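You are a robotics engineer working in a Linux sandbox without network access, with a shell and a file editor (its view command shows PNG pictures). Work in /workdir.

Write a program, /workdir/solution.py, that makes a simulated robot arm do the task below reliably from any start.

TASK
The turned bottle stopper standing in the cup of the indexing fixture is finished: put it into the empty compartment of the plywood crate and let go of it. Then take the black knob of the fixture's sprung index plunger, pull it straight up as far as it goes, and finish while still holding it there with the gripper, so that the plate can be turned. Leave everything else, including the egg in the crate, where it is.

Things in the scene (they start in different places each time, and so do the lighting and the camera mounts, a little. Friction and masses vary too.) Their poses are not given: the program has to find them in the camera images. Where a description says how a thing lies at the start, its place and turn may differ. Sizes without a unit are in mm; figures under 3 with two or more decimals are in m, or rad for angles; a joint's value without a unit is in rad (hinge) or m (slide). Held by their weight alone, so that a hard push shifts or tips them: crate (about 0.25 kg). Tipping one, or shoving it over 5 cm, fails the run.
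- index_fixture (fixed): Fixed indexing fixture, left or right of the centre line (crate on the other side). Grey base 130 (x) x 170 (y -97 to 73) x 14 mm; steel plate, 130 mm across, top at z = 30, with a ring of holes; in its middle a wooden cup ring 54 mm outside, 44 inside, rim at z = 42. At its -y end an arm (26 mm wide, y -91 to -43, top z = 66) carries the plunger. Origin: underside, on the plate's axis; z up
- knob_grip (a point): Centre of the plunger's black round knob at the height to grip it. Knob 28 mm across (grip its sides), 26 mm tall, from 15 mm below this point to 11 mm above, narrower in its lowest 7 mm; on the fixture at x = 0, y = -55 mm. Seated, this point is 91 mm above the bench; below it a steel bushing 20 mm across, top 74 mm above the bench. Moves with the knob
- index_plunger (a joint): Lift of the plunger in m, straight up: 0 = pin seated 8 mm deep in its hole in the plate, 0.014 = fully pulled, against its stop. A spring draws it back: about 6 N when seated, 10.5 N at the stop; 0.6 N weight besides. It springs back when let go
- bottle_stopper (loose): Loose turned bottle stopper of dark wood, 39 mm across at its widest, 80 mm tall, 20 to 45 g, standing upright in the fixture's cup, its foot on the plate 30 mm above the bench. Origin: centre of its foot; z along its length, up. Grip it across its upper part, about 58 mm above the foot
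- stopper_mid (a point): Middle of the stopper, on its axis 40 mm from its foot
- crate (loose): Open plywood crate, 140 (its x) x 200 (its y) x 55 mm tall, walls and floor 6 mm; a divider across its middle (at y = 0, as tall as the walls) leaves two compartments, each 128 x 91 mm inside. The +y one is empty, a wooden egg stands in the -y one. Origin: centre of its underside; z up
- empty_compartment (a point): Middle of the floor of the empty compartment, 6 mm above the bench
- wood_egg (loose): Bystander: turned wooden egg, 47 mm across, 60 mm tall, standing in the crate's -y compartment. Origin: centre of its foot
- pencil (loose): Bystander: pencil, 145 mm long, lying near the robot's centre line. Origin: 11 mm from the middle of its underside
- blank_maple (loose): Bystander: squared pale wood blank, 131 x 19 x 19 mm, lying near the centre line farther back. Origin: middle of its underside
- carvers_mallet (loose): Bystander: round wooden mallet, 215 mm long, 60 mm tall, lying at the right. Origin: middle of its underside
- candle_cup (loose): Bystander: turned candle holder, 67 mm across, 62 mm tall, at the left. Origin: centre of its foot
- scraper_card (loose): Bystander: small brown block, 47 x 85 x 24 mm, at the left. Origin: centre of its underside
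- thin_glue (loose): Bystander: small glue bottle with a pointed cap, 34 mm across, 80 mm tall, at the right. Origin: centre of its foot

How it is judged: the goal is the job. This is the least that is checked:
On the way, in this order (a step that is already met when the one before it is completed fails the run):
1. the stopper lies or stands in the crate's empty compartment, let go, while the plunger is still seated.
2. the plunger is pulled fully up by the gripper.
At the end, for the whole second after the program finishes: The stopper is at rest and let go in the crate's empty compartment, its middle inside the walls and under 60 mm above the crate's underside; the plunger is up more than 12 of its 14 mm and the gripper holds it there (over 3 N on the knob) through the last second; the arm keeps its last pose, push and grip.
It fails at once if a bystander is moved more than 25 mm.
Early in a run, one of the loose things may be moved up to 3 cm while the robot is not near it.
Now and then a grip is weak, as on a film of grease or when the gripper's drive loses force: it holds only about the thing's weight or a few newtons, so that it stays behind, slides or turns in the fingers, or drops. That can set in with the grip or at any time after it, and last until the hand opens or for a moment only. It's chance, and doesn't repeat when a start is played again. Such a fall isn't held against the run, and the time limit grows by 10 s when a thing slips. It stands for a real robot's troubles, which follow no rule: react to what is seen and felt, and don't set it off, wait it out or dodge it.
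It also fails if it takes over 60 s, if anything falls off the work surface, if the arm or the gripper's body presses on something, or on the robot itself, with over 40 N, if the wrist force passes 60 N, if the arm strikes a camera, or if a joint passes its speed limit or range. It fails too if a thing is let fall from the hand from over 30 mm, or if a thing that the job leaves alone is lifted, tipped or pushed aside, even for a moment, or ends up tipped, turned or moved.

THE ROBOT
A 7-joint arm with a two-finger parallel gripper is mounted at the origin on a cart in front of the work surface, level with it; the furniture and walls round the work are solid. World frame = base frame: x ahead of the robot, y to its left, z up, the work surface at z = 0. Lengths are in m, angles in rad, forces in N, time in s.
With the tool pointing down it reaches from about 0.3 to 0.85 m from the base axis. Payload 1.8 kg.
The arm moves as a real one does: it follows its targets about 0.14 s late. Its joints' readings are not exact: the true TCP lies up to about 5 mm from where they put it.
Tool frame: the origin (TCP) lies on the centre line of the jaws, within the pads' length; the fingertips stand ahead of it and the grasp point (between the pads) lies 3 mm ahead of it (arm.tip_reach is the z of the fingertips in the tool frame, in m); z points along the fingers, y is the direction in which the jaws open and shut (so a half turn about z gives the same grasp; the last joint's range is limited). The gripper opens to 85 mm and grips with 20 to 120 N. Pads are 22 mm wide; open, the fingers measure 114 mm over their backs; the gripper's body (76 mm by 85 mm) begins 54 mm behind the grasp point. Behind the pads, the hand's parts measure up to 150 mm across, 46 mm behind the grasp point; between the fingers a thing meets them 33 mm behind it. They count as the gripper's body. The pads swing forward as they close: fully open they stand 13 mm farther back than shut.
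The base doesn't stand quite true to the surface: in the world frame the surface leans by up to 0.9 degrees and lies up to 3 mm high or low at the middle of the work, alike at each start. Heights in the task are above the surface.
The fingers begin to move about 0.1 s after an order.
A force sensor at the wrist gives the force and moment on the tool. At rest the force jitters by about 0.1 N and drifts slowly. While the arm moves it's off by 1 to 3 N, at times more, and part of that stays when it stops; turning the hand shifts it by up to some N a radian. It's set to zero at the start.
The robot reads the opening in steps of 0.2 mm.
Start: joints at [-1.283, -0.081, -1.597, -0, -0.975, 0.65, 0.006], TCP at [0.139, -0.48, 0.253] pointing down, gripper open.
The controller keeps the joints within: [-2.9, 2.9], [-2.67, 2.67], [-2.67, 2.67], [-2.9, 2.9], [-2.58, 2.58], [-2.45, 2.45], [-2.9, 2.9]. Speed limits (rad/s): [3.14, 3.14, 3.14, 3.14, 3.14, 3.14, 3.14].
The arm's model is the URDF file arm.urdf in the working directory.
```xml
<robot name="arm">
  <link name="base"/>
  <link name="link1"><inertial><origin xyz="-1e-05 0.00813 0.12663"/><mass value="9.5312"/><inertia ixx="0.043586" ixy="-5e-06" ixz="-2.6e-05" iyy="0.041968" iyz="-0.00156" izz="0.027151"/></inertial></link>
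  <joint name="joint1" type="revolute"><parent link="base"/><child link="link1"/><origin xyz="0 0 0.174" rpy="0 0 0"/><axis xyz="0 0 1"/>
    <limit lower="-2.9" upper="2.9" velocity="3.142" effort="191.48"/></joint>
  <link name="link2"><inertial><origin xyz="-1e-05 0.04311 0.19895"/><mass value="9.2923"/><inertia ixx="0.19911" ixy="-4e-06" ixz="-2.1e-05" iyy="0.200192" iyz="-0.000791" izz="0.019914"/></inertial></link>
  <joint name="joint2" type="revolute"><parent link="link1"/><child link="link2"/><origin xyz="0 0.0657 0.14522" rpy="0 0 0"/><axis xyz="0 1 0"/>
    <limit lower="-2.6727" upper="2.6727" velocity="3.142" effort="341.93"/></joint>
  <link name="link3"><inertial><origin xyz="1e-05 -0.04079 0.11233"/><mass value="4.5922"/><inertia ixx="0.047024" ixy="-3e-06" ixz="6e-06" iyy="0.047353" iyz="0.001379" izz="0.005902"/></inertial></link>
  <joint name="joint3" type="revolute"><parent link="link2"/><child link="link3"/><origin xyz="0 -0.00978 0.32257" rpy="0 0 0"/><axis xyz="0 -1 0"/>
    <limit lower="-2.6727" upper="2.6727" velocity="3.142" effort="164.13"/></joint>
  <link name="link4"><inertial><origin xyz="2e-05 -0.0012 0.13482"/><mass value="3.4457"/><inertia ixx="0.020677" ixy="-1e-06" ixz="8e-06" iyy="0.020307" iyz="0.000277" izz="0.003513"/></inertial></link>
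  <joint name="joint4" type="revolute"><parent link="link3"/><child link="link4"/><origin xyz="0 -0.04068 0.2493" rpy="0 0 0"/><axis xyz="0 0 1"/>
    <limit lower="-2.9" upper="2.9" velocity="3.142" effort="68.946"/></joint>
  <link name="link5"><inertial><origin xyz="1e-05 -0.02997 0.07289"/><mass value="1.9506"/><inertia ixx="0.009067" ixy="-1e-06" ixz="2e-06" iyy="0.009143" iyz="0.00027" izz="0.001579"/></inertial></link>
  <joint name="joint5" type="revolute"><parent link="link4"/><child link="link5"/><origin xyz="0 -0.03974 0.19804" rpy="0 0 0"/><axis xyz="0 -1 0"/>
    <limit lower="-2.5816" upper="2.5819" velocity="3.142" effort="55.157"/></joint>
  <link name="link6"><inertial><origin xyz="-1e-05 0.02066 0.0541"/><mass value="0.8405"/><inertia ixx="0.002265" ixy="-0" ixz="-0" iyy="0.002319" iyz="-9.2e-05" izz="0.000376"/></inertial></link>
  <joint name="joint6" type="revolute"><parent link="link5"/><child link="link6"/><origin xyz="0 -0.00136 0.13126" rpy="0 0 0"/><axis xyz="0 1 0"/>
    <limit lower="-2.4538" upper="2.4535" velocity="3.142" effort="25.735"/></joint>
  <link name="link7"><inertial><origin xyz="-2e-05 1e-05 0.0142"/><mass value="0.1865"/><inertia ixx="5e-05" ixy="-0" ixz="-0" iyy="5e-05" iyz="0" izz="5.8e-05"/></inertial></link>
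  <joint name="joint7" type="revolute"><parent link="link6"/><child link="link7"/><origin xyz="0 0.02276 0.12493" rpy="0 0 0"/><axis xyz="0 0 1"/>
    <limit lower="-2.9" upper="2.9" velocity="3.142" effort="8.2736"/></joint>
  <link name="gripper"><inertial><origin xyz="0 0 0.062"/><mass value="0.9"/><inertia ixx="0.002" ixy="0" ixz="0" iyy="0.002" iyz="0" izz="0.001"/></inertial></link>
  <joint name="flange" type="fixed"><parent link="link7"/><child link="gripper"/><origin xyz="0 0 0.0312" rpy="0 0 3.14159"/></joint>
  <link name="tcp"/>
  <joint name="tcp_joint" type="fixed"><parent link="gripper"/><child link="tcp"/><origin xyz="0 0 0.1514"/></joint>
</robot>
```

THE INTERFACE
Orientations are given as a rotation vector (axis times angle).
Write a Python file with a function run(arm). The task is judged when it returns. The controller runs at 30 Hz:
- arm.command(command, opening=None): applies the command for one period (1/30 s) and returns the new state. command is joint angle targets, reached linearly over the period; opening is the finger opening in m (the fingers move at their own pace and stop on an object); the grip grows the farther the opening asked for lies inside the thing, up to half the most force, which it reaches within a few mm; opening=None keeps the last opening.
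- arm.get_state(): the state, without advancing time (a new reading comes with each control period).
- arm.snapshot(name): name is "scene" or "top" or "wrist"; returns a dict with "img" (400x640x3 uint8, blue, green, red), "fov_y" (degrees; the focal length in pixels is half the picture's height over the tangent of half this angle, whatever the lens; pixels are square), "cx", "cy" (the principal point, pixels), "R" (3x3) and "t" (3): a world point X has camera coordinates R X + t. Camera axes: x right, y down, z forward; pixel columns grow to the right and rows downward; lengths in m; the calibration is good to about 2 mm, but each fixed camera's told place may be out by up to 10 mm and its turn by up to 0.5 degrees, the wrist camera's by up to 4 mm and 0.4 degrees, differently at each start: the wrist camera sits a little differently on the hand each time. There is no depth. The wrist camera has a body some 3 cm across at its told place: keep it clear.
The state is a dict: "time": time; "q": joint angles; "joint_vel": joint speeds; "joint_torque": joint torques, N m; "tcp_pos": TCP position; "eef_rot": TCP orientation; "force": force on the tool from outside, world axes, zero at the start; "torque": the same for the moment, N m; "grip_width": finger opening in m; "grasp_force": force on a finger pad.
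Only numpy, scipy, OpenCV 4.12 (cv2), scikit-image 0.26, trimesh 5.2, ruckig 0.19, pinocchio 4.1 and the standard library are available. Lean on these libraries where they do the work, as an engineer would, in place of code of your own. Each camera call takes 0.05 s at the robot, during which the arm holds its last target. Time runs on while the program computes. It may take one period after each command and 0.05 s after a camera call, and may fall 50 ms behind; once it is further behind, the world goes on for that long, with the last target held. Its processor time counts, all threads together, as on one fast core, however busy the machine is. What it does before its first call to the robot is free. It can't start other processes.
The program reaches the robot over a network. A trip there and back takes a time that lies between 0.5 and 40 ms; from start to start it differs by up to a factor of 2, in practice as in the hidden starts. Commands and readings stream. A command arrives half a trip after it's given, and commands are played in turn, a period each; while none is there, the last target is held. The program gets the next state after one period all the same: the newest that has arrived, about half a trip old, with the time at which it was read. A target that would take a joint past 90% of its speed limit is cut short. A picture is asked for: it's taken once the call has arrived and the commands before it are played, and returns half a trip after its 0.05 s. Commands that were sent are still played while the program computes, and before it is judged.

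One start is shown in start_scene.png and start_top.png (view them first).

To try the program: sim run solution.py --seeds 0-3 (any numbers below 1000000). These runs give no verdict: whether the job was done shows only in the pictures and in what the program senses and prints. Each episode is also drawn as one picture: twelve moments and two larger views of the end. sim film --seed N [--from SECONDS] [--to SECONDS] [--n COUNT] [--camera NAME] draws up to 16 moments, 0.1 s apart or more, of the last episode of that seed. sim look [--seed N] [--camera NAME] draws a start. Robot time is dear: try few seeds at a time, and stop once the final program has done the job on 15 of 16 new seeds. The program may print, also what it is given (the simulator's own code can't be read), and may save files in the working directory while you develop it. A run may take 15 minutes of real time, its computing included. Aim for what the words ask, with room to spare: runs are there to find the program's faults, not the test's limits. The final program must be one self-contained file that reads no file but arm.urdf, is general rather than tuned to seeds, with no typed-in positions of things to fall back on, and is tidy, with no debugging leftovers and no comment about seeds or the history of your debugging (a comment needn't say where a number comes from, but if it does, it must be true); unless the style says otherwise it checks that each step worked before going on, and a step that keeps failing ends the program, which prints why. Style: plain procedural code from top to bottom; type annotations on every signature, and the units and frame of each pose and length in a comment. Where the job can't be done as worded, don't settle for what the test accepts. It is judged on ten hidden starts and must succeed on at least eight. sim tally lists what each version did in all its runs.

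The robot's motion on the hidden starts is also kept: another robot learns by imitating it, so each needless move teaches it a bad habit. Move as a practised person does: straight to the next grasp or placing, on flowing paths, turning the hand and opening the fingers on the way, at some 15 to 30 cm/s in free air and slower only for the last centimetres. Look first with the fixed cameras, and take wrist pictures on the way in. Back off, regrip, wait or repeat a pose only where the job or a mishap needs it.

View /workdir/start_scene.png

View /workdir/start_top.png

```bash
cd /workdir; ls -la; sim --help; sim run --help; sim look --help; sim film --help; nproc
```

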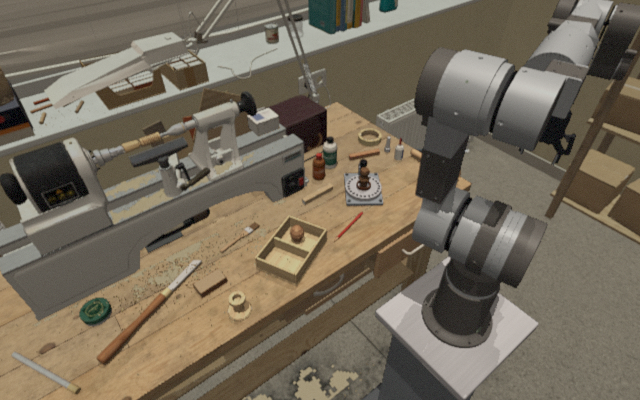

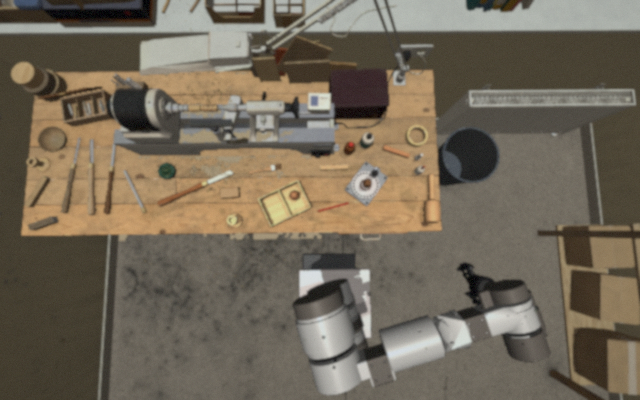

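```text
total 832
drwxr-xr-x  3 agent agent   4096 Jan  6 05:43 .
drwxr-xr-x 23 root  root    4096 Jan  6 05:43 ..
-rw-r--r--  1 agent agent   3495 Jan  1  1970 arm.urdf
drwxr-xr-x  2 agent agent   4096 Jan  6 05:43 pics
-rw-r--r--  1 agent agent 443058 Jan  1  1970 start_scene.png
-rw-r--r--  1 agent agent 386731 Jan  1  1970 start_top.png
usage: sim [-h] {run,look,film,tally} ...

positional arguments:
  {run,look,film,tally}

options:
  -h, --help            show this help message and exit
usage: sim run [-h] [--seeds SEEDS] [--film] program

positional arguments:
  program

options:
  -h, --help     show this help message and exit
  --seeds SEEDS
  --film
usage: sim look [-h] [--seed SEED] [--camera CAMERA]

options:
  -h, --help       show this help message and exit
  --seed SEED
  --camera CAMERA
usage: sim film [-h] [--seed SEED] [--from START] [--to STOP] [--n N]
                [--camera CAMERA]

options:
  -h, --help       show this help message and exit
  --seed SEED
  --from START
  --to STOP
  --n N
  --camera CAMERA
4
```

```bash
cd /workdir; cat arm.urdf | head -5; for s in 0 1 2; do sim look --seed $s; done; sim look --seed 0 --camera wrist; ls -la pics; sim tally
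```

```text
<robot name="arm">
  <link name="base"/>
  <link name="link1"><inertial><origin xyz="-1e-05 0.00813 0.12663"/><mass value="9.5312"/><inertia ixx="0.043586" ixy="-5e-06" ixz="-2.6e-05" iyy="0.041968" iyz="-0.00156" izz="0.027151"/></inertial></link>
  <joint name="joint1" type="revolute"><parent link="base"/><child link="link1"/><origin xyz="0 0 0.174" rpy="0 0 0"/><axis xyz="0 0 1"/>
    <limit lower="-2.9" upper="2.9" velocity="3.142" effort="191.48"/></joint>
picture: /workdir/pics/look_1.png
picture: /workdir/pics/look_2.png
picture: /workdir/pics/look_3.png
picture: /workdir/pics/look_4.png
total 1688
drwxr-xr-x 2 agent agent   4096 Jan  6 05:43 .
drwxr-xr-x 3 agent agent   4096 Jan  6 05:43 ..
-rw-r--r-- 1 agent agent 419939 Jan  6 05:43 look_1.png
-rw-r--r-- 1 agent agent 428267 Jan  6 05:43 look_2.png
-rw-r--r-- 1 agent agent 433169 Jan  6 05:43 look_3.png
-rw-r--r-- 1 agent agent 431521 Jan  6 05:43 look_4.png
no runs yet
```

View /workdir/pics/look_1.png

View /workdir/pics/look_2.png

View /workdir/pics/look_4.png

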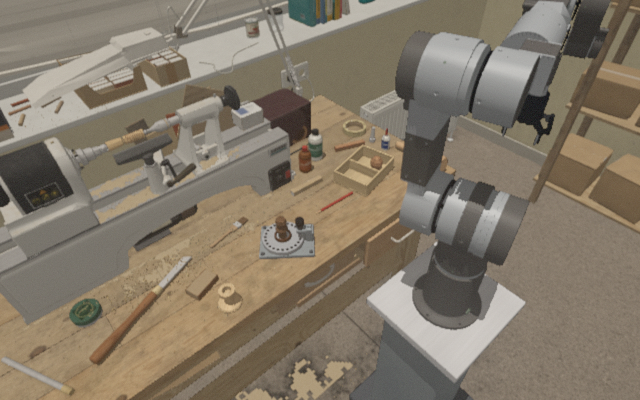

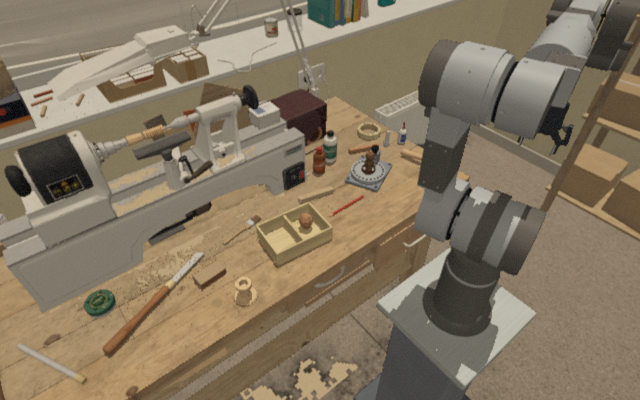

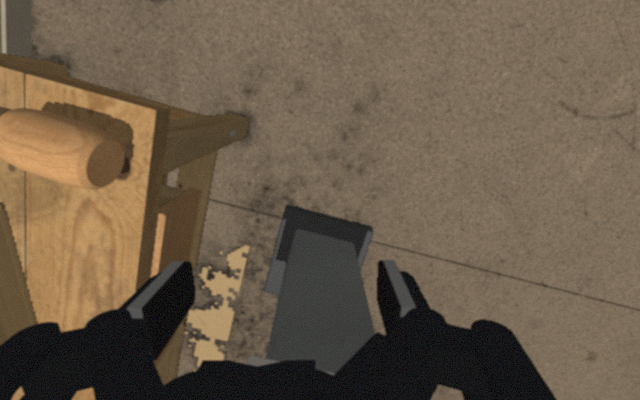

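```bash
cd /workdir; mkdir -p dev data; cat > dev/probe0.py <<'E'
import numpy as np, pickle, time, os, glob
def run(arm):
    d={n:arm.snapshot(n) for n in ("scene","top","wrist")}
    d["state"]=arm.get_state()
    k=len(glob.glob("/workdir/data/s_*.pkl"))
    name="/workdir/data/s_%d.pkl"%int(time.time()*1000%1e9)
    pickle.dump(d,open(name,"wb"))
    np.set_printoptions(precision=4,suppress=True)
    print(name, arm.tip_reach, [a for a in dir(arm) if a[0]!='_'])
    for n in ("scene","top","wrist"):
        c=d[n]; R=np.array(c["R"]);t=np.array(c["t"])
        print(n,{k:v for k,v in c.items() if k not in("img","R","t")},-R.T@t,R.ravel())
    print(d["state"])
E
sim run dev/probe0.py --seeds 0-7; ls data
```

```text
seed 0: ran (1.51 s)
  peaks (forces smoothed over 0.04 s; joint_speed as a share of its limit): {'wrist_N': 0.13, 'joint_speed': 0.0}
  printed:
    /workdir/data/s_214264860.pkl 0.022 ['IKError', 'command', 'get_state', 'snapshot', 'tip_reach']
    scene {'fov_y': 52.40332574545444, 'cx': 316.6960639637118, 'cy': 198.93415982799254} [-0.2704  0.6624  0.9785] [-0.6539 -0.7562 -0.0262 -0.5053  0.4622 -0.7288  0.5632 -0.4633 -0.6843]
    top {'fov_y': 66.51919978800518, 'cx': 321.07678856065434, 'cy': 195.92043210529408} [0.3554 0.0854 1.3895] [-0.0002 -1.      0.0008 -0.9931  0.0001 -0.1175  0.1175 -0.0008 -0.9931]
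    wrist {'fov_y': 65.67194781008196, 'cx': 325.0461982294333, 'cy': 200.66925790445524} [ 0.1411 -0.5575  0.3701] [-0.9607 -0.2775 -0.0002 -0.2648  0.9167  0.2992 -0.0828  0.2875 -0.9542]
    {'time': 0.2, 'q': array([-1.2827, -0.0756, -1.5972,  0.0014, -0.9774,  0.6505,  0.0062]), 'joint_vel': array([-0.0024, -0.0012, -0.0003, -0.0006, -0.0006, -0.0011,  0.0006]), 'joint_torque': array([ -0.1573, -34.1551,  46.9712,  -1.7652,   2.2557,   0.0031,
             0.0096]), 'tcp_pos': array([ 0.1393, -0.4788,  0.2502]), 'eef_rot': array([-2.5069,  1.8837,  0.0087]), 'force': array([-0.0881,  0.0078, -0.147 ]), 'torque': array([ 0.007 , -0.0134,  0.0005]), 'grasp_force': 0.0, 'grip_width': 0.085376}
seed 1: ran (1.54 s)
  peaks (forces smoothed over 0.04 s; joint_speed as a share of its limit): {'wrist_N': 0.13, 'joint_speed': 0.0}
  printed:
    /workdir/data/s_214265111.pkl 0.022 ['IKError', 'command', 'get_state', 'snapshot', 'tip_reach']
    scene {'fov_y': 52.40332574545444, 'cx': 316.6960639637118, 'cy': 198.93415982799254} [-0.2525  0.6819  0.9774] [-0.6182 -0.7859 -0.0112 -0.5291  0.4267 -0.7335  0.5812 -0.4475 -0.6796]
    top {'fov_y': 66.51919978800518, 'cx': 321.07678856065434, 'cy': 195.92043210529408} [0.3503 0.0762 1.3818] [-0.0191 -0.9998  0.0014 -0.9954  0.0189 -0.0935  0.0934 -0.0032 -0.9956]
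    wrist {'fov_y': 65.67194781008196, 'cx': 325.0461982294333, 'cy': 200.66925790445524} [ 0.1411 -0.5575  0.3701] [-0.9607 -0.2775 -0.0003 -0.2649  0.9167  0.2992 -0.0828  0.2875 -0.9542]
    {'time': 0.225, 'q': array([-1.2827, -0.0756, -1.5972,  0.0014, -0.9775,  0.6505,  0.0062]), 'joint_vel': array([-0.0007, -0.0001, -0.0005, -0.0009, -0.    , -0.0002,  0.0002]), 'joint_torque': array([ -0.1955, -34.2785,  46.9682,  -1.8052,   2.2479,  -0.0166,
             0.022 ]), 'tcp_pos': array([ 0.1393, -0.4788,  0.2502]), 'eef_rot': array([-2.5068,  1.8837,  0.0087]), 'force': array([ 0.0741, -0.0263, -0.1373]), 'torque': array([ 0.0056, -0.0045,  0.0096]), 'grasp_force': 0.0, 'grip_width': 0.085376}
seed 2: ran (1.51 s)
  peaks (forces smoothed over 0.04 s; joint_speed as a share of its limit): {'wrist_N': 0.13, 'joint_speed': 0.0}
  printed:
    /workdir/data/s_214267076.pkl 0.022 ['IKError', 'command', 'get_state', 'snapshot', 'tip_reach']
    scene {'fov_y': 52.40332574545444, 'cx': 316.6960639637118, 'cy': 198.93415982799254} [-0.2764  0.6653  0.9831] [-0.6257 -0.78   -0.0069 -0.5304  0.4319 -0.7295  0.572  -0.4528 -0.684 ]
    top {'fov_y': 66.51919978800518, 'cx': 321.07678856065434, 'cy': 195.92043210529408} [0.3398 0.0667 1.4151] [-0.0299 -0.9995 -0.0081 -0.9928  0.0306 -0.116   0.1162  0.0045 -0.9932]
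    wrist {'fov_y': 65.67194781008196, 'cx': 325.0461982294333, 'cy': 200.66925790445524} [ 0.1411 -0.5575  0.3701] [-0.9607 -0.2775 -0.0002 -0.2648  0.9167  0.2992 -0.0828  0.2875 -0.9542]
    {'time': 0.2, 'q': array([-1.2827, -0.0756, -1.5972,  0.0014, -0.9775,  0.6505,  0.0062]), 'joint_vel': array([ 0.0025,  0.0008,  0.0004, -0.0006, -0.0022, -0.0016, -0.0006]), 'joint_torque': array([ -0.1712, -34.1744,  47.0131,  -1.7837,   2.3007,  -0.0027,
            -0.043 ]), 'tcp_pos': array([ 0.1393, -0.4788,  0.2502]), 'eef_rot': array([-2.5069,  1.8837,  0.0087]), 'force': array([-0.0015, -0.1245, -0.2167]), 'torque': array([-0.006 ,  0.0043, -0.0037]), 'grasp_force': 0.0, 'grip_width': 0.085376}
seed 3: ran (1.53 s)
  peaks (forces smoothed over 0.04 s; joint_speed as a share of its limit): {'wrist_N': 0.13, 'joint_speed': 0.0}
  printed:
    /workdir/data/s_214266140.pkl 0.022 ['IKError', 'command', 'get_state', 'snapshot', 'tip_reach']
    scene {'fov_y': 52.40332574545444, 'cx': 316.6960639637118, 'cy': 198.93415982799254} [-0.2656  0.6779  0.9877] [-0.6064 -0.7951  0.0136 -0.5467  0.4044 -0.7331  0.5774 -0.452  -0.6799]
    top {'fov_y': 66.51919978800518, 'cx': 321.07678856065434, 'cy': 195.92043210529408} [0.3546 0.0665 1.4092] [-0.0123 -0.9999 -0.0024 -0.9948  0.0125 -0.1008  0.1008  0.0011 -0.9949]
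    wrist {'fov_y': 65.67194781008196, 'cx': 325.0461982294333, 'cy': 200.66925790445524} [ 0.1411 -0.5575  0.3701] [-0.9607 -0.2775 -0.0003 -0.2649  0.9167  0.2992 -0.0828  0.2875 -0.9542]
    {'time': 0.225, 'q': array([-1.2827, -0.0755, -1.5972,  0.0014, -0.9774,  0.6505,  0.0062]), 'joint_vel': array([-0.0014,  0.0028,  0.0023, -0.0015,  0.0012,  0.0008, -0.0007]), 'joint_torque': array([ -0.1869, -34.1872,  46.9478,  -1.8286,   2.2722,   0.0526,
            -0.0218]), 'tcp_pos': array([ 0.1393, -0.4788,  0.2502]), 'eef_rot': array([-2.5069,  1.8837,  0.0087]), 'force': array([-0.09  , -0.1634, -0.1691]), 'torque': array([-0.0091, -0.0088,  0.0028]), 'grasp_force': 0.0, 'grip_width': 0.085376}
seed 4: ran (1.54 s)
  peaks (forces smoothed over 0.04 s; joint_speed as a share of its limit): {'wrist_N': 0.13, 'joint_speed': 0.0}
  printed:
    /workdir/data/s_214275364.pkl 0.022 ['IKError', 'command', 'get_state', 'snapshot', 'tip_reach']
    scene {'fov_y': 52.40332574545444, 'cx': 316.6960639637118, 'cy': 198.93415982799254} [-0.2596  0.6874  1.0026] [-0.6283 -0.778   0.0026 -0.5355  0.4301 -0.7268  0.5644 -0.4581 -0.6868]
    top {'fov_y': 66.51919978800518, 'cx': 321.07678856065434, 'cy': 195.92043210529408} [0.3533 0.0738 1.3767] [-0.0355 -0.9994  0.0035 -0.9922  0.0348 -0.1198  0.1196 -0.0077 -0.9928]
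    wrist {'fov_y': 65.67194781008196, 'cx': 325.0461982294333, 'cy': 200.66925790445524} [ 0.1411 -0.5575  0.3701] [-0.9607 -0.2775 -0.0003 -0.2649  0.9167  0.2992 -0.0828  0.2875 -0.9542]
    {'time': 0.225, 'q': array([-1.2827, -0.0756, -1.5971,  0.0014, -0.9775,  0.6505,  0.0062]), 'joint_vel': array([-0.0005, -0.0002,  0.0027, -0.0013, -0.0004, -0.0033,  0.0002]), 'joint_torque': array([ -0.189 , -34.13  ,  46.9843,  -1.7286,   2.2616,   0.0019,
            -0.0156]), 'tcp_pos': array([ 0.1393, -0.4788,  0.2502]), 'eef_rot': array([-2.5069,  1.8838,  0.0087]), 'force': array([0.261 , 0.0303, 0.1633]), 'torque': array([ 0.0047, -0.0033,  0.0033]), 'grasp_force': 0.0, 'grip_width': 0.085376}
seed 5: ran (1.51 s)
  peaks (forces smoothed over 0.04 s; joint_speed as a share of its limit): {'wrist_N': 0.13, 'joint_speed': 0.0}
  printed:
    /workdir/data/s_214275153.pkl 0.022 ['IKError', 'command', 'get_state', 'snapshot', 'tip_reach']
    scene {'fov_y': 52.40332574545444, 'cx': 316.6960639637118, 'cy': 198.93415982799254} [-0.2616  0.6925  0.9782] [-0.6225 -0.7825 -0.0114 -0.5122  0.4184 -0.7501  0.5917 -0.4611 -0.6613]
    top {'fov_y': 66.51919978800518, 'cx': 321.07678856065434, 'cy': 195.92043210529408} [0.3288 0.0732 1.4077] [-0.0225 -0.9997  0.0008 -0.9917  0.0222 -0.1263  0.1262 -0.0036 -0.992 ]
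    wrist {'fov_y': 65.67194781008196, 'cx': 325.0461982294333, 'cy': 200.66925790445524} [ 0.1411 -0.5575  0.3701] [-0.9607 -0.2775 -0.0002 -0.2648  0.9167  0.2992 -0.0828  0.2875 -0.9542]
    {'time': 0.2, 'q': array([-1.2827, -0.0756, -1.5972,  0.0014, -0.9775,  0.6505,  0.0062]), 'joint_vel': array([ 0.001 ,  0.001 ,  0.0016, -0.0007, -0.0007, -0.0003,  0.0004]), 'joint_torque': array([ -0.1998, -34.1661,  47.003 ,  -1.7414,   2.2681,   0.0142,
             0.0229]), 'tcp_pos': array([ 0.1393, -0.4788,  0.2502]), 'eef_rot': array([-2.5068,  1.8838,  0.0087]), 'force': array([ 0.0765, -0.0723,  0.1792]), 'torque': array([-0.0014, -0.0107, -0.0111]), 'grasp_force': 0.0, 'grip_width': 0.085376}
seed 6: ran (1.5 s)
  peaks (forces smoothed over 0.04 s; joint_speed as a share of its limit): {'wrist_N': 0.13, 'joint_speed': 0.0}
  printed:
    /workdir/data/s_214276415.pkl 0.022 ['IKError', 'command', 'get_state', 'snapshot', 'tip_reach']
    scene {'fov_y': 52.40332574545444, 'cx': 316.6960639637118, 'cy': 198.93415982799254} [-0.2519  0.6936  1.0034] [-0.6411 -0.7671 -0.0233 -0.5088  0.4475 -0.7354  0.5746 -0.4596 -0.6772]
    top {'fov_y': 66.51919978800518, 'cx': 321.07678856065434, 'cy': 195.92043210529408} [0.3348 0.0555 1.4115] [ 0.0254 -0.9997 -0.0007 -0.9933 -0.0251 -0.1129  0.1128  0.0035 -0.9936]
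    wrist {'fov_y': 65.67194781008196, 'cx': 325.0461982294333, 'cy': 200.66925790445524} [ 0.1411 -0.5575  0.3701] [-0.9607 -0.2775 -0.0002 -0.2648  0.9167  0.2992 -0.0828  0.2875 -0.9542]
    {'time': 0.1917, 'q': array([-1.2827, -0.0756, -1.5972,  0.0014, -0.9775,  0.6505,  0.0062]), 'joint_vel': array([ 0.001 , -0.0026, -0.0014,  0.0009,  0.0016, -0.0008, -0.0024]), 'joint_torque': array([ -0.1701, -34.1618,  47.0454,  -1.7505,   2.2941,  -0.0302,
             0.0284]), 'tcp_pos': array([ 0.1393, -0.4788,  0.2502]), 'eef_rot': array([-2.5068,  1.8837,  0.0087]), 'force': array([0.1062, 0.1032, 0.0228]), 'torque': array([ 0.0065, -0.0013,  0.001 ]), 'grasp_force': 0.0, 'grip_width': 0.085376}
seed 7: ran (1.51 s)
  peaks (forces smoothed over 0.04 s; joint_speed as a share of its limit): {'wrist_N': 0.13, 'joint_speed': 0.0}
  printed:
    /workdir/data/s_214277768.pkl 0.022 ['IKError', 'command', 'get_state', 'snapshot', 'tip_reach']
    scene {'fov_y': 52.40332574545444, 'cx': 316.6960639637118, 'cy': 198.93415982799254} [-0.2854  0.6723  0.9728] [-0.6284 -0.7778 -0.0147 -0.5064  0.4233 -0.7512  0.5905 -0.4646 -0.6599]
    top {'fov_y': 66.51919978800518, 'cx': 321.07678856065434, 'cy': 195.92043210529408} [0.3506 0.083  1.3796] [-0.0142 -0.9996  0.025  -0.9945  0.0115 -0.104   0.1037 -0.0264 -0.9943]
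    wrist {'fov_y': 65.67194781008196, 'cx': 325.0461982294333, 'cy': 200.66925790445524} [ 0.1411 -0.5575  0.3701] [-0.9607 -0.2775 -0.0002 -0.2648  0.9167  0.2992 -0.0828  0.2875 -0.9542]
    {'time': 0.2, 'q': array([-1.2827, -0.0756, -1.5971,  0.0014, -0.9774,  0.6505,  0.0062]), 'joint_vel': array([ 0.    ,  0.    , -0.0017, -0.0002, -0.0017,  0.0009, -0.0004]), 'joint_torque': array([ -0.2005, -34.1407,  46.9873,  -1.81  ,   2.2177,   0.0147,
             0.0237]), 'tcp_pos': array([ 0.1393, -0.4788,  0.2502]), 'eef_rot': array([-2.5069,  1.8837,  0.0086]), 'force': array([ 0.0625, -0.1036,  0.069 ]), 'torque': array([0.0165, 0.0004, 0.0044]), 'grasp_force': 0.0, 'grip_width': 0.085376}
8 run
s_214264860.pkl
s_214265111.pkl
s_214266140.pkl
s_214267076.pkl
s_214275153.pkl
s_214275364.pkl
s_214276415.pkl
s_214277768.pkl
```

```bash
cd /workdir; i=0; for n in 214264860 214265111 214267076 214266140 214275364 214275153 214276415 214277768; do mv data/s_$n.pkl data/start_$i.pkl; i=$((i+1)); done
cat > dev/ortho.py <<'E'
import numpy as np, pickle, cv2
def proj(c,X):
    R=np.array(c["R"]);t=np.array(c["t"]);f=200/np.tan(np.radians(c["fov_y"])/2)
    P=X@R.T+t
    return np.stack([f*P[...,0]/P[...,2]+c["cx"],f*P[...,1]/P[...,2]+c["cy"]],-1)
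rows={"top":[],"scene":[]}
for i in range(8):
    d=pickle.load(open(f"data/start_{i}.pkl","rb"))
    xs=np.arange(0.72,0.25,-0.001); ys=np.arange(0.42,-0.42,-0.001)
    X=np.stack([*np.meshgrid(xs,ys,indexing="ij"),np.full((len(xs),len(ys)),0.03)],-1)
    for n in rows:
        uv=proj(d[n],X).astype(np.float32)
        rows[n].append(cv2.remap(d[n]["img"],uv[...,0],uv[...,1],cv2.INTER_CUBIC))
for n,r in rows.items():
    cv2.imwrite(f"pics/o_{n}.png",np.vstack([np.hstack(r[i:i+2]) for i in range(0,8,2)]))
E
python3 dev/ortho.py
```

View /workdir/pics/o_top.png

View /workdir/pics/o_scene.png

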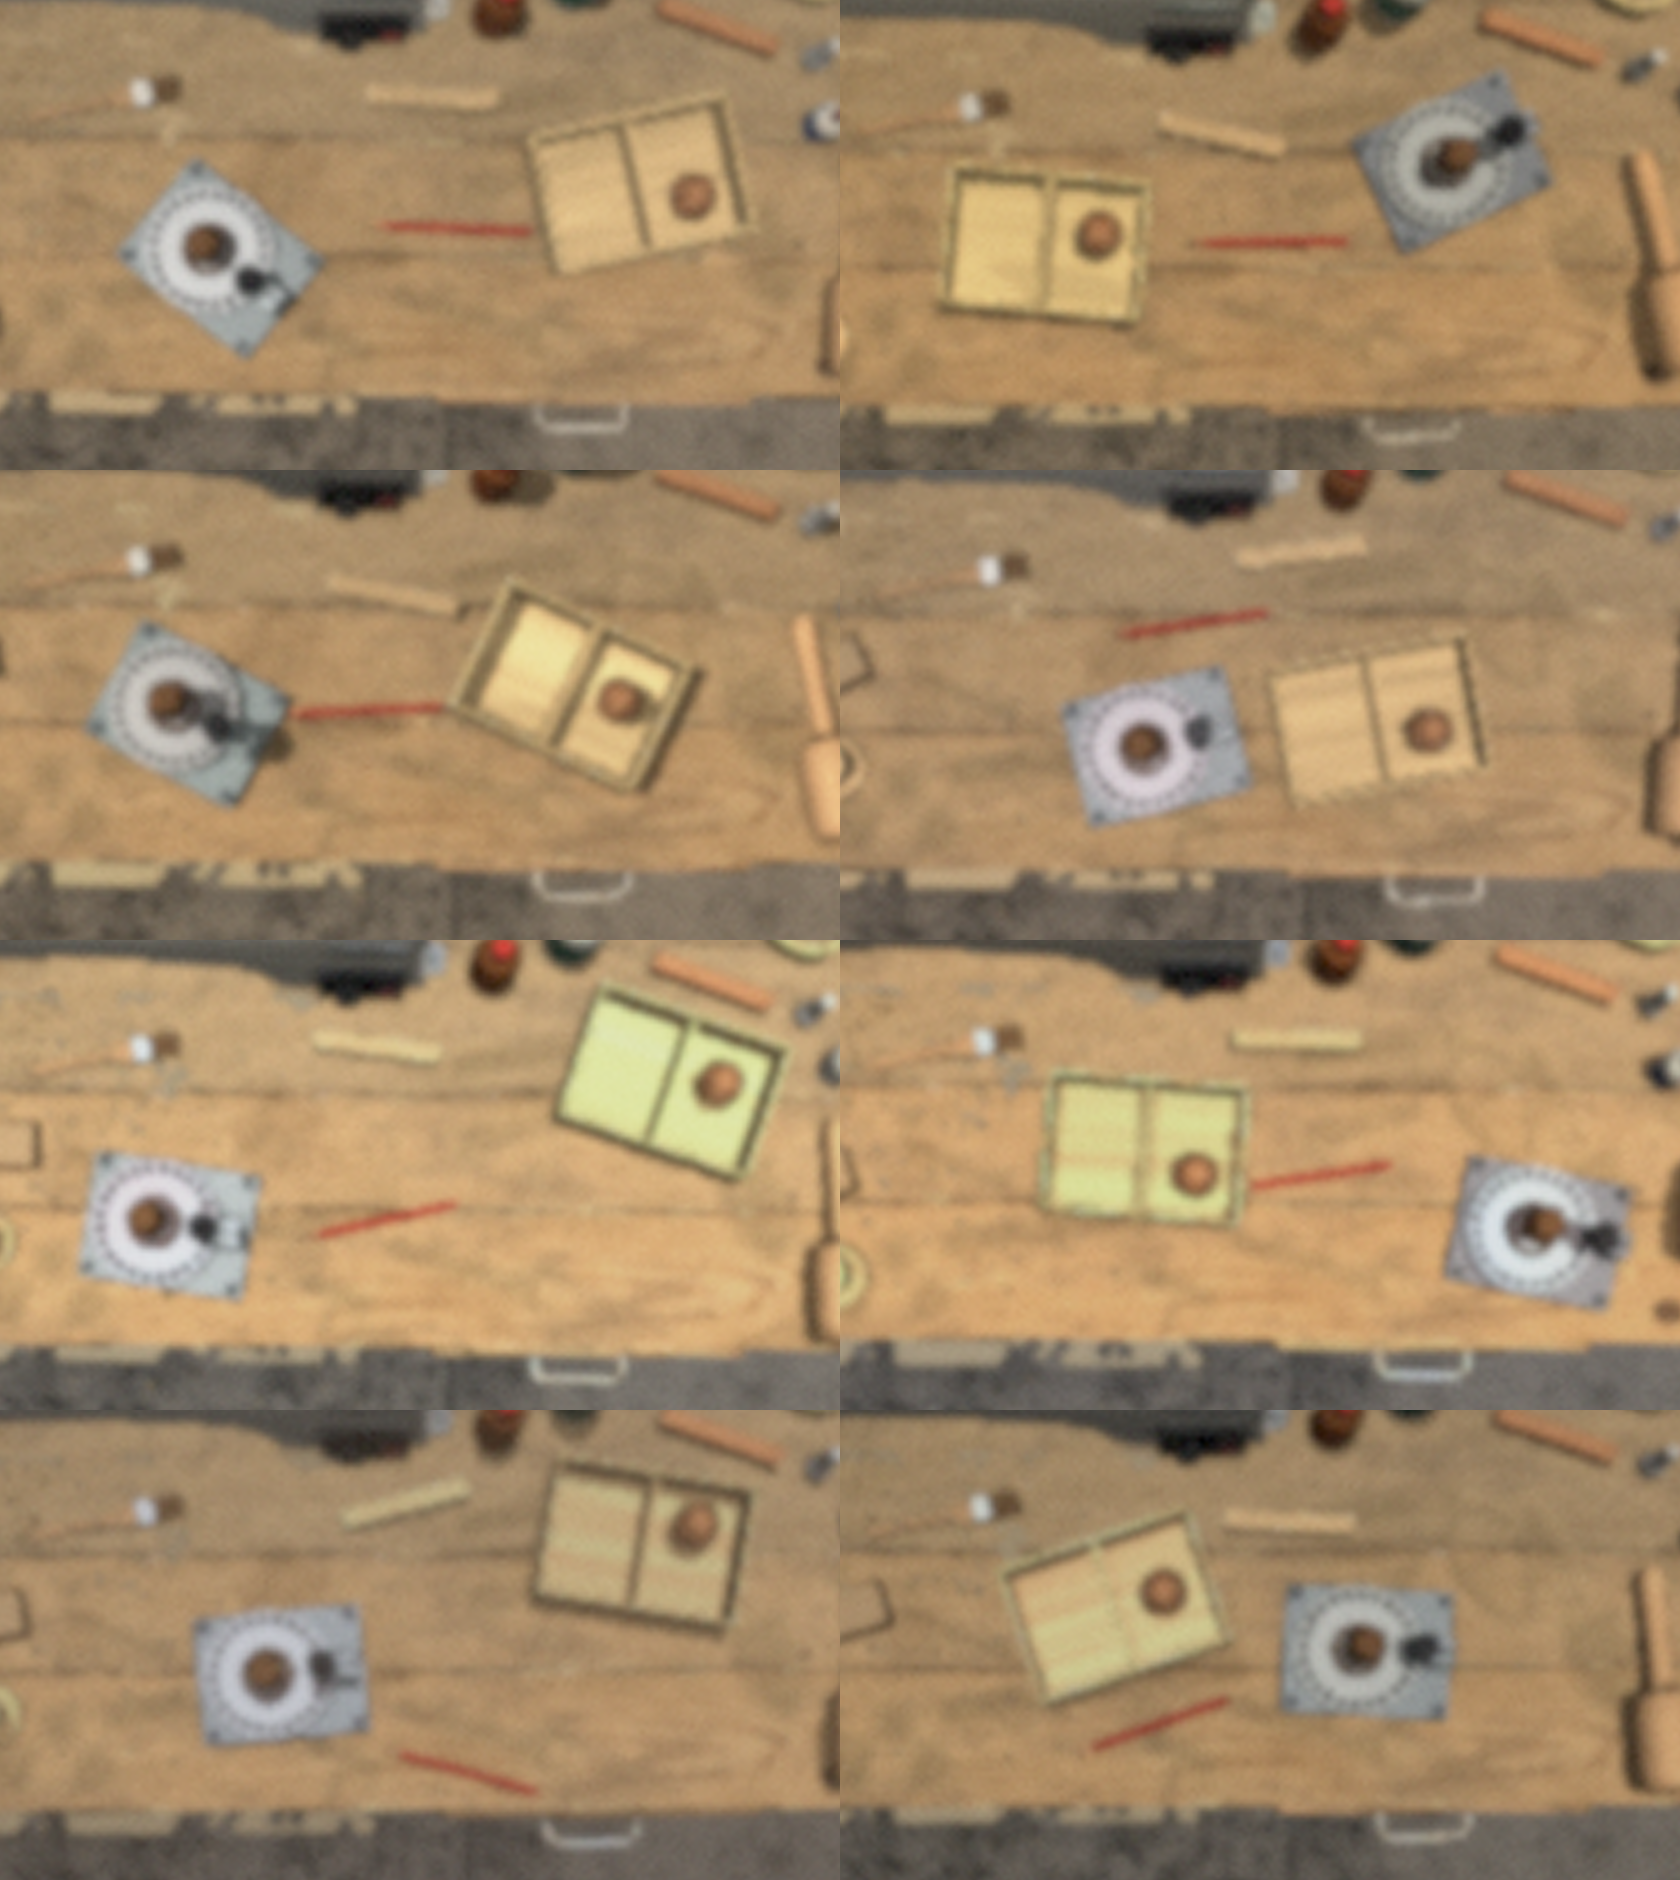

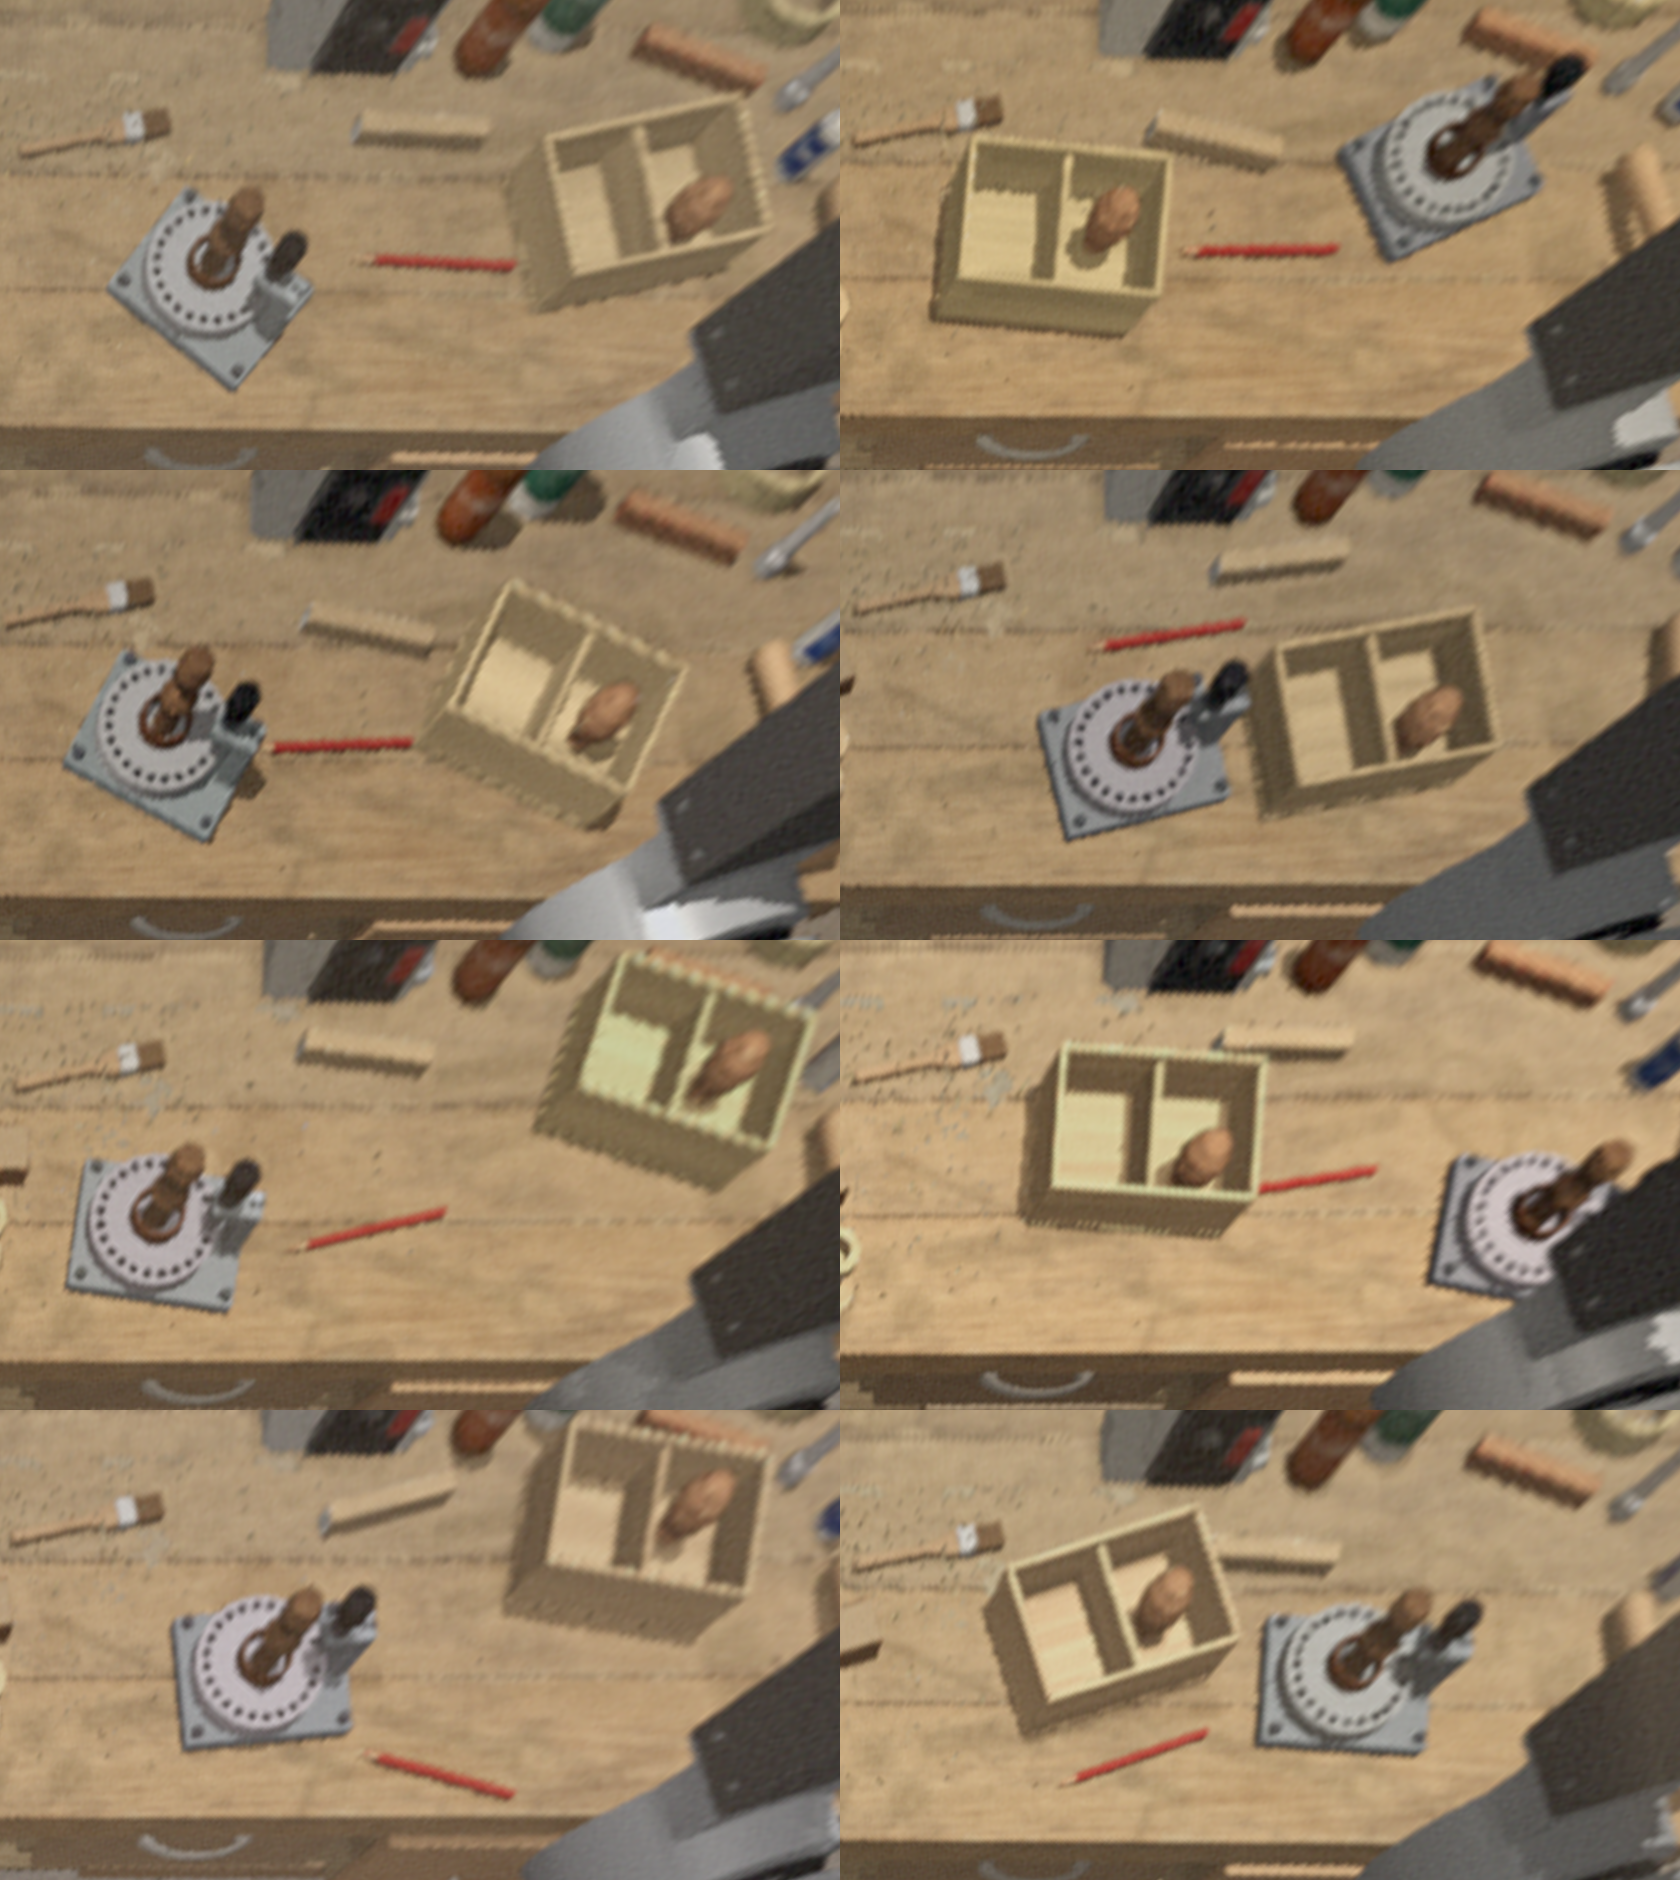

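```bash
cd /workdir; cat > dev/k.py <<'E'
import numpy as np, pickle, cv2, pinocchio as pin
np.set_printoptions(precision=4,suppress=True,linewidth=150)
m=pin.buildModelFromUrdf("arm.urdf");D=m.createData();F=m.getFrameId("tcp")
ims=[]
for i in range(8):
    d=pickle.load(open(f"data/start_{i}.pkl","rb"));s=d["state"];c=d["wrist"]
    pin.framesForwardKinematics(m,D,s["q"]);T=D.oMf[F]
    if i<2: print(T.translation-s["tcp_pos"], T.rotation.T@(-c["R"].T@c["t"]-T.translation), (c["R"]@T.rotation).ravel())
    ims.append(cv2.resize(c["img"][240:400,100:500],None,fx=2,fy=2,interpolation=cv2.INTER_CUBIC))
cv2.imwrite("pics/f.png",np.vstack([np.hstack(ims[i:i+2]) for i in range(0,8,2)]))
q0=np.array([-1.283, -0.081, -1.597, -0, -0.975, 0.65, 0.006])
def ik(q,p,yaw,n=100):
    R=pin.rpy.rpyToMatrix(np.pi,0,yaw)
    for _ in range(n):
        pin.framesForwardKinematics(m,D,q);T=D.oMf[F]
        e=np.r_[p-T.translation,pin.log3(R@T.rotation.T)]
        J=pin.computeFrameJacobian(m,D,q,F,pin.LOCAL_WORLD_ALIGNED)
        J=np.vstack([J,[0,0,0,0,1,1,0]]);e=np.r_[e,q0[4]+q0[5]-q[4]-q[5]]
        q=q+0.5*np.linalg.solve(J,e)
    return q
for p in [(0.3,-0.1,.24),(.35,0,.06),(.35,0,.03),(.45,.25,.09),(.45,.25,.24),(.62,-.3,.06),(.62,-.3,.24),(.7,-.4,.24)]:
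    q=q0.copy();q[0]=0;q=ik(q,np.array(p),-np.pi/2);pin.forwardKinematics(m,D,q);print(p,q,[D.oMi[j].translation for j in (3,5,6)])
E
python3 dev/k.py
```

View /workdir/pics/f.png

```text
[0. 0. 0.] [ 0.0751  0.02   -0.1205] [-0.0008  1.     -0.0011 -0.9565 -0.0011 -0.2916 -0.2916  0.0008  0.9565]
[-0.  0.  0.] [ 0.0751  0.0199 -0.1205] [-0.0007  1.     -0.0011 -0.9566 -0.001  -0.2916 -0.2916  0.0008  0.9566]
(0.3, -0.1, 0.24) [-0.3119 -0.7073 -2.0933 -0.     -1.0403  0.7153  1.2589] [array([-0.1823,  0.1175,  0.5644]), array([ 0.2115, -0.0939,  0.6466]), array([ 0.293 , -0.1217,  0.5475])]
(0.35, 0, 0.06) [ 0.0089 -0.4486 -2.3048  0.     -0.8052  0.4802  1.5797] [array([-0.1404,  0.0547,  0.6099]), array([ 0.2896, -0.0219,  0.4839]), array([ 0.3502, -0.0228,  0.3675])]
(0.35, 0, 0.03) [ 0.0089 -0.3917 -2.3307  0.     -0.7638  0.4388  1.5797] [array([-0.1236,  0.0548,  0.6174]), array([ 0.2944, -0.0219,  0.4564]), array([ 0.3502, -0.0228,  0.3375])]
(0.45, 0.25, 0.09) [ 0.5131  0.0784 -1.7798  0.     -0.8042  0.4792  2.0839] [array([-0.0054,  0.0611,  0.6408]), array([0.4078, 0.2016, 0.514 ]), array([0.4612, 0.2302, 0.3975])]
(0.45, 0.25, 0.24) [ 0.5131 -0.0321 -1.5772  0.     -0.9608  0.6358  2.0839] [array([-0.0365,  0.0436,  0.6416]), array([0.3926, 0.1931, 0.6531]), array([0.4612, 0.2302, 0.5475])]
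(0.62, -0.3, 0.06) [-0.4462  0.6234 -1.1708 -0.     -0.8362  0.5112  1.1246] [array([ 0.194 , -0.0308,  0.5811]), array([ 0.5528, -0.2916,  0.482 ]), array([ 0.6102, -0.3205,  0.3675])]
(0.62, -0.3, 0.24) [-0.4462  0.5254 -0.9305 -0.     -1.0054  0.6804  1.1246] [array([ 0.1701, -0.0194,  0.5983]), array([ 0.5363, -0.2837,  0.6496]), array([ 0.6102, -0.3205,  0.5475])]
(0.7, -0.4, 0.24) [-0.5153  1.3112  0.2696 -0.     -1.2125  0.8875  1.0555] [array([ 0.2988, -0.105 ,  0.402 ]), array([ 0.5952, -0.3652,  0.6279]), array([ 0.6831, -0.4166,  0.545 ])]
```

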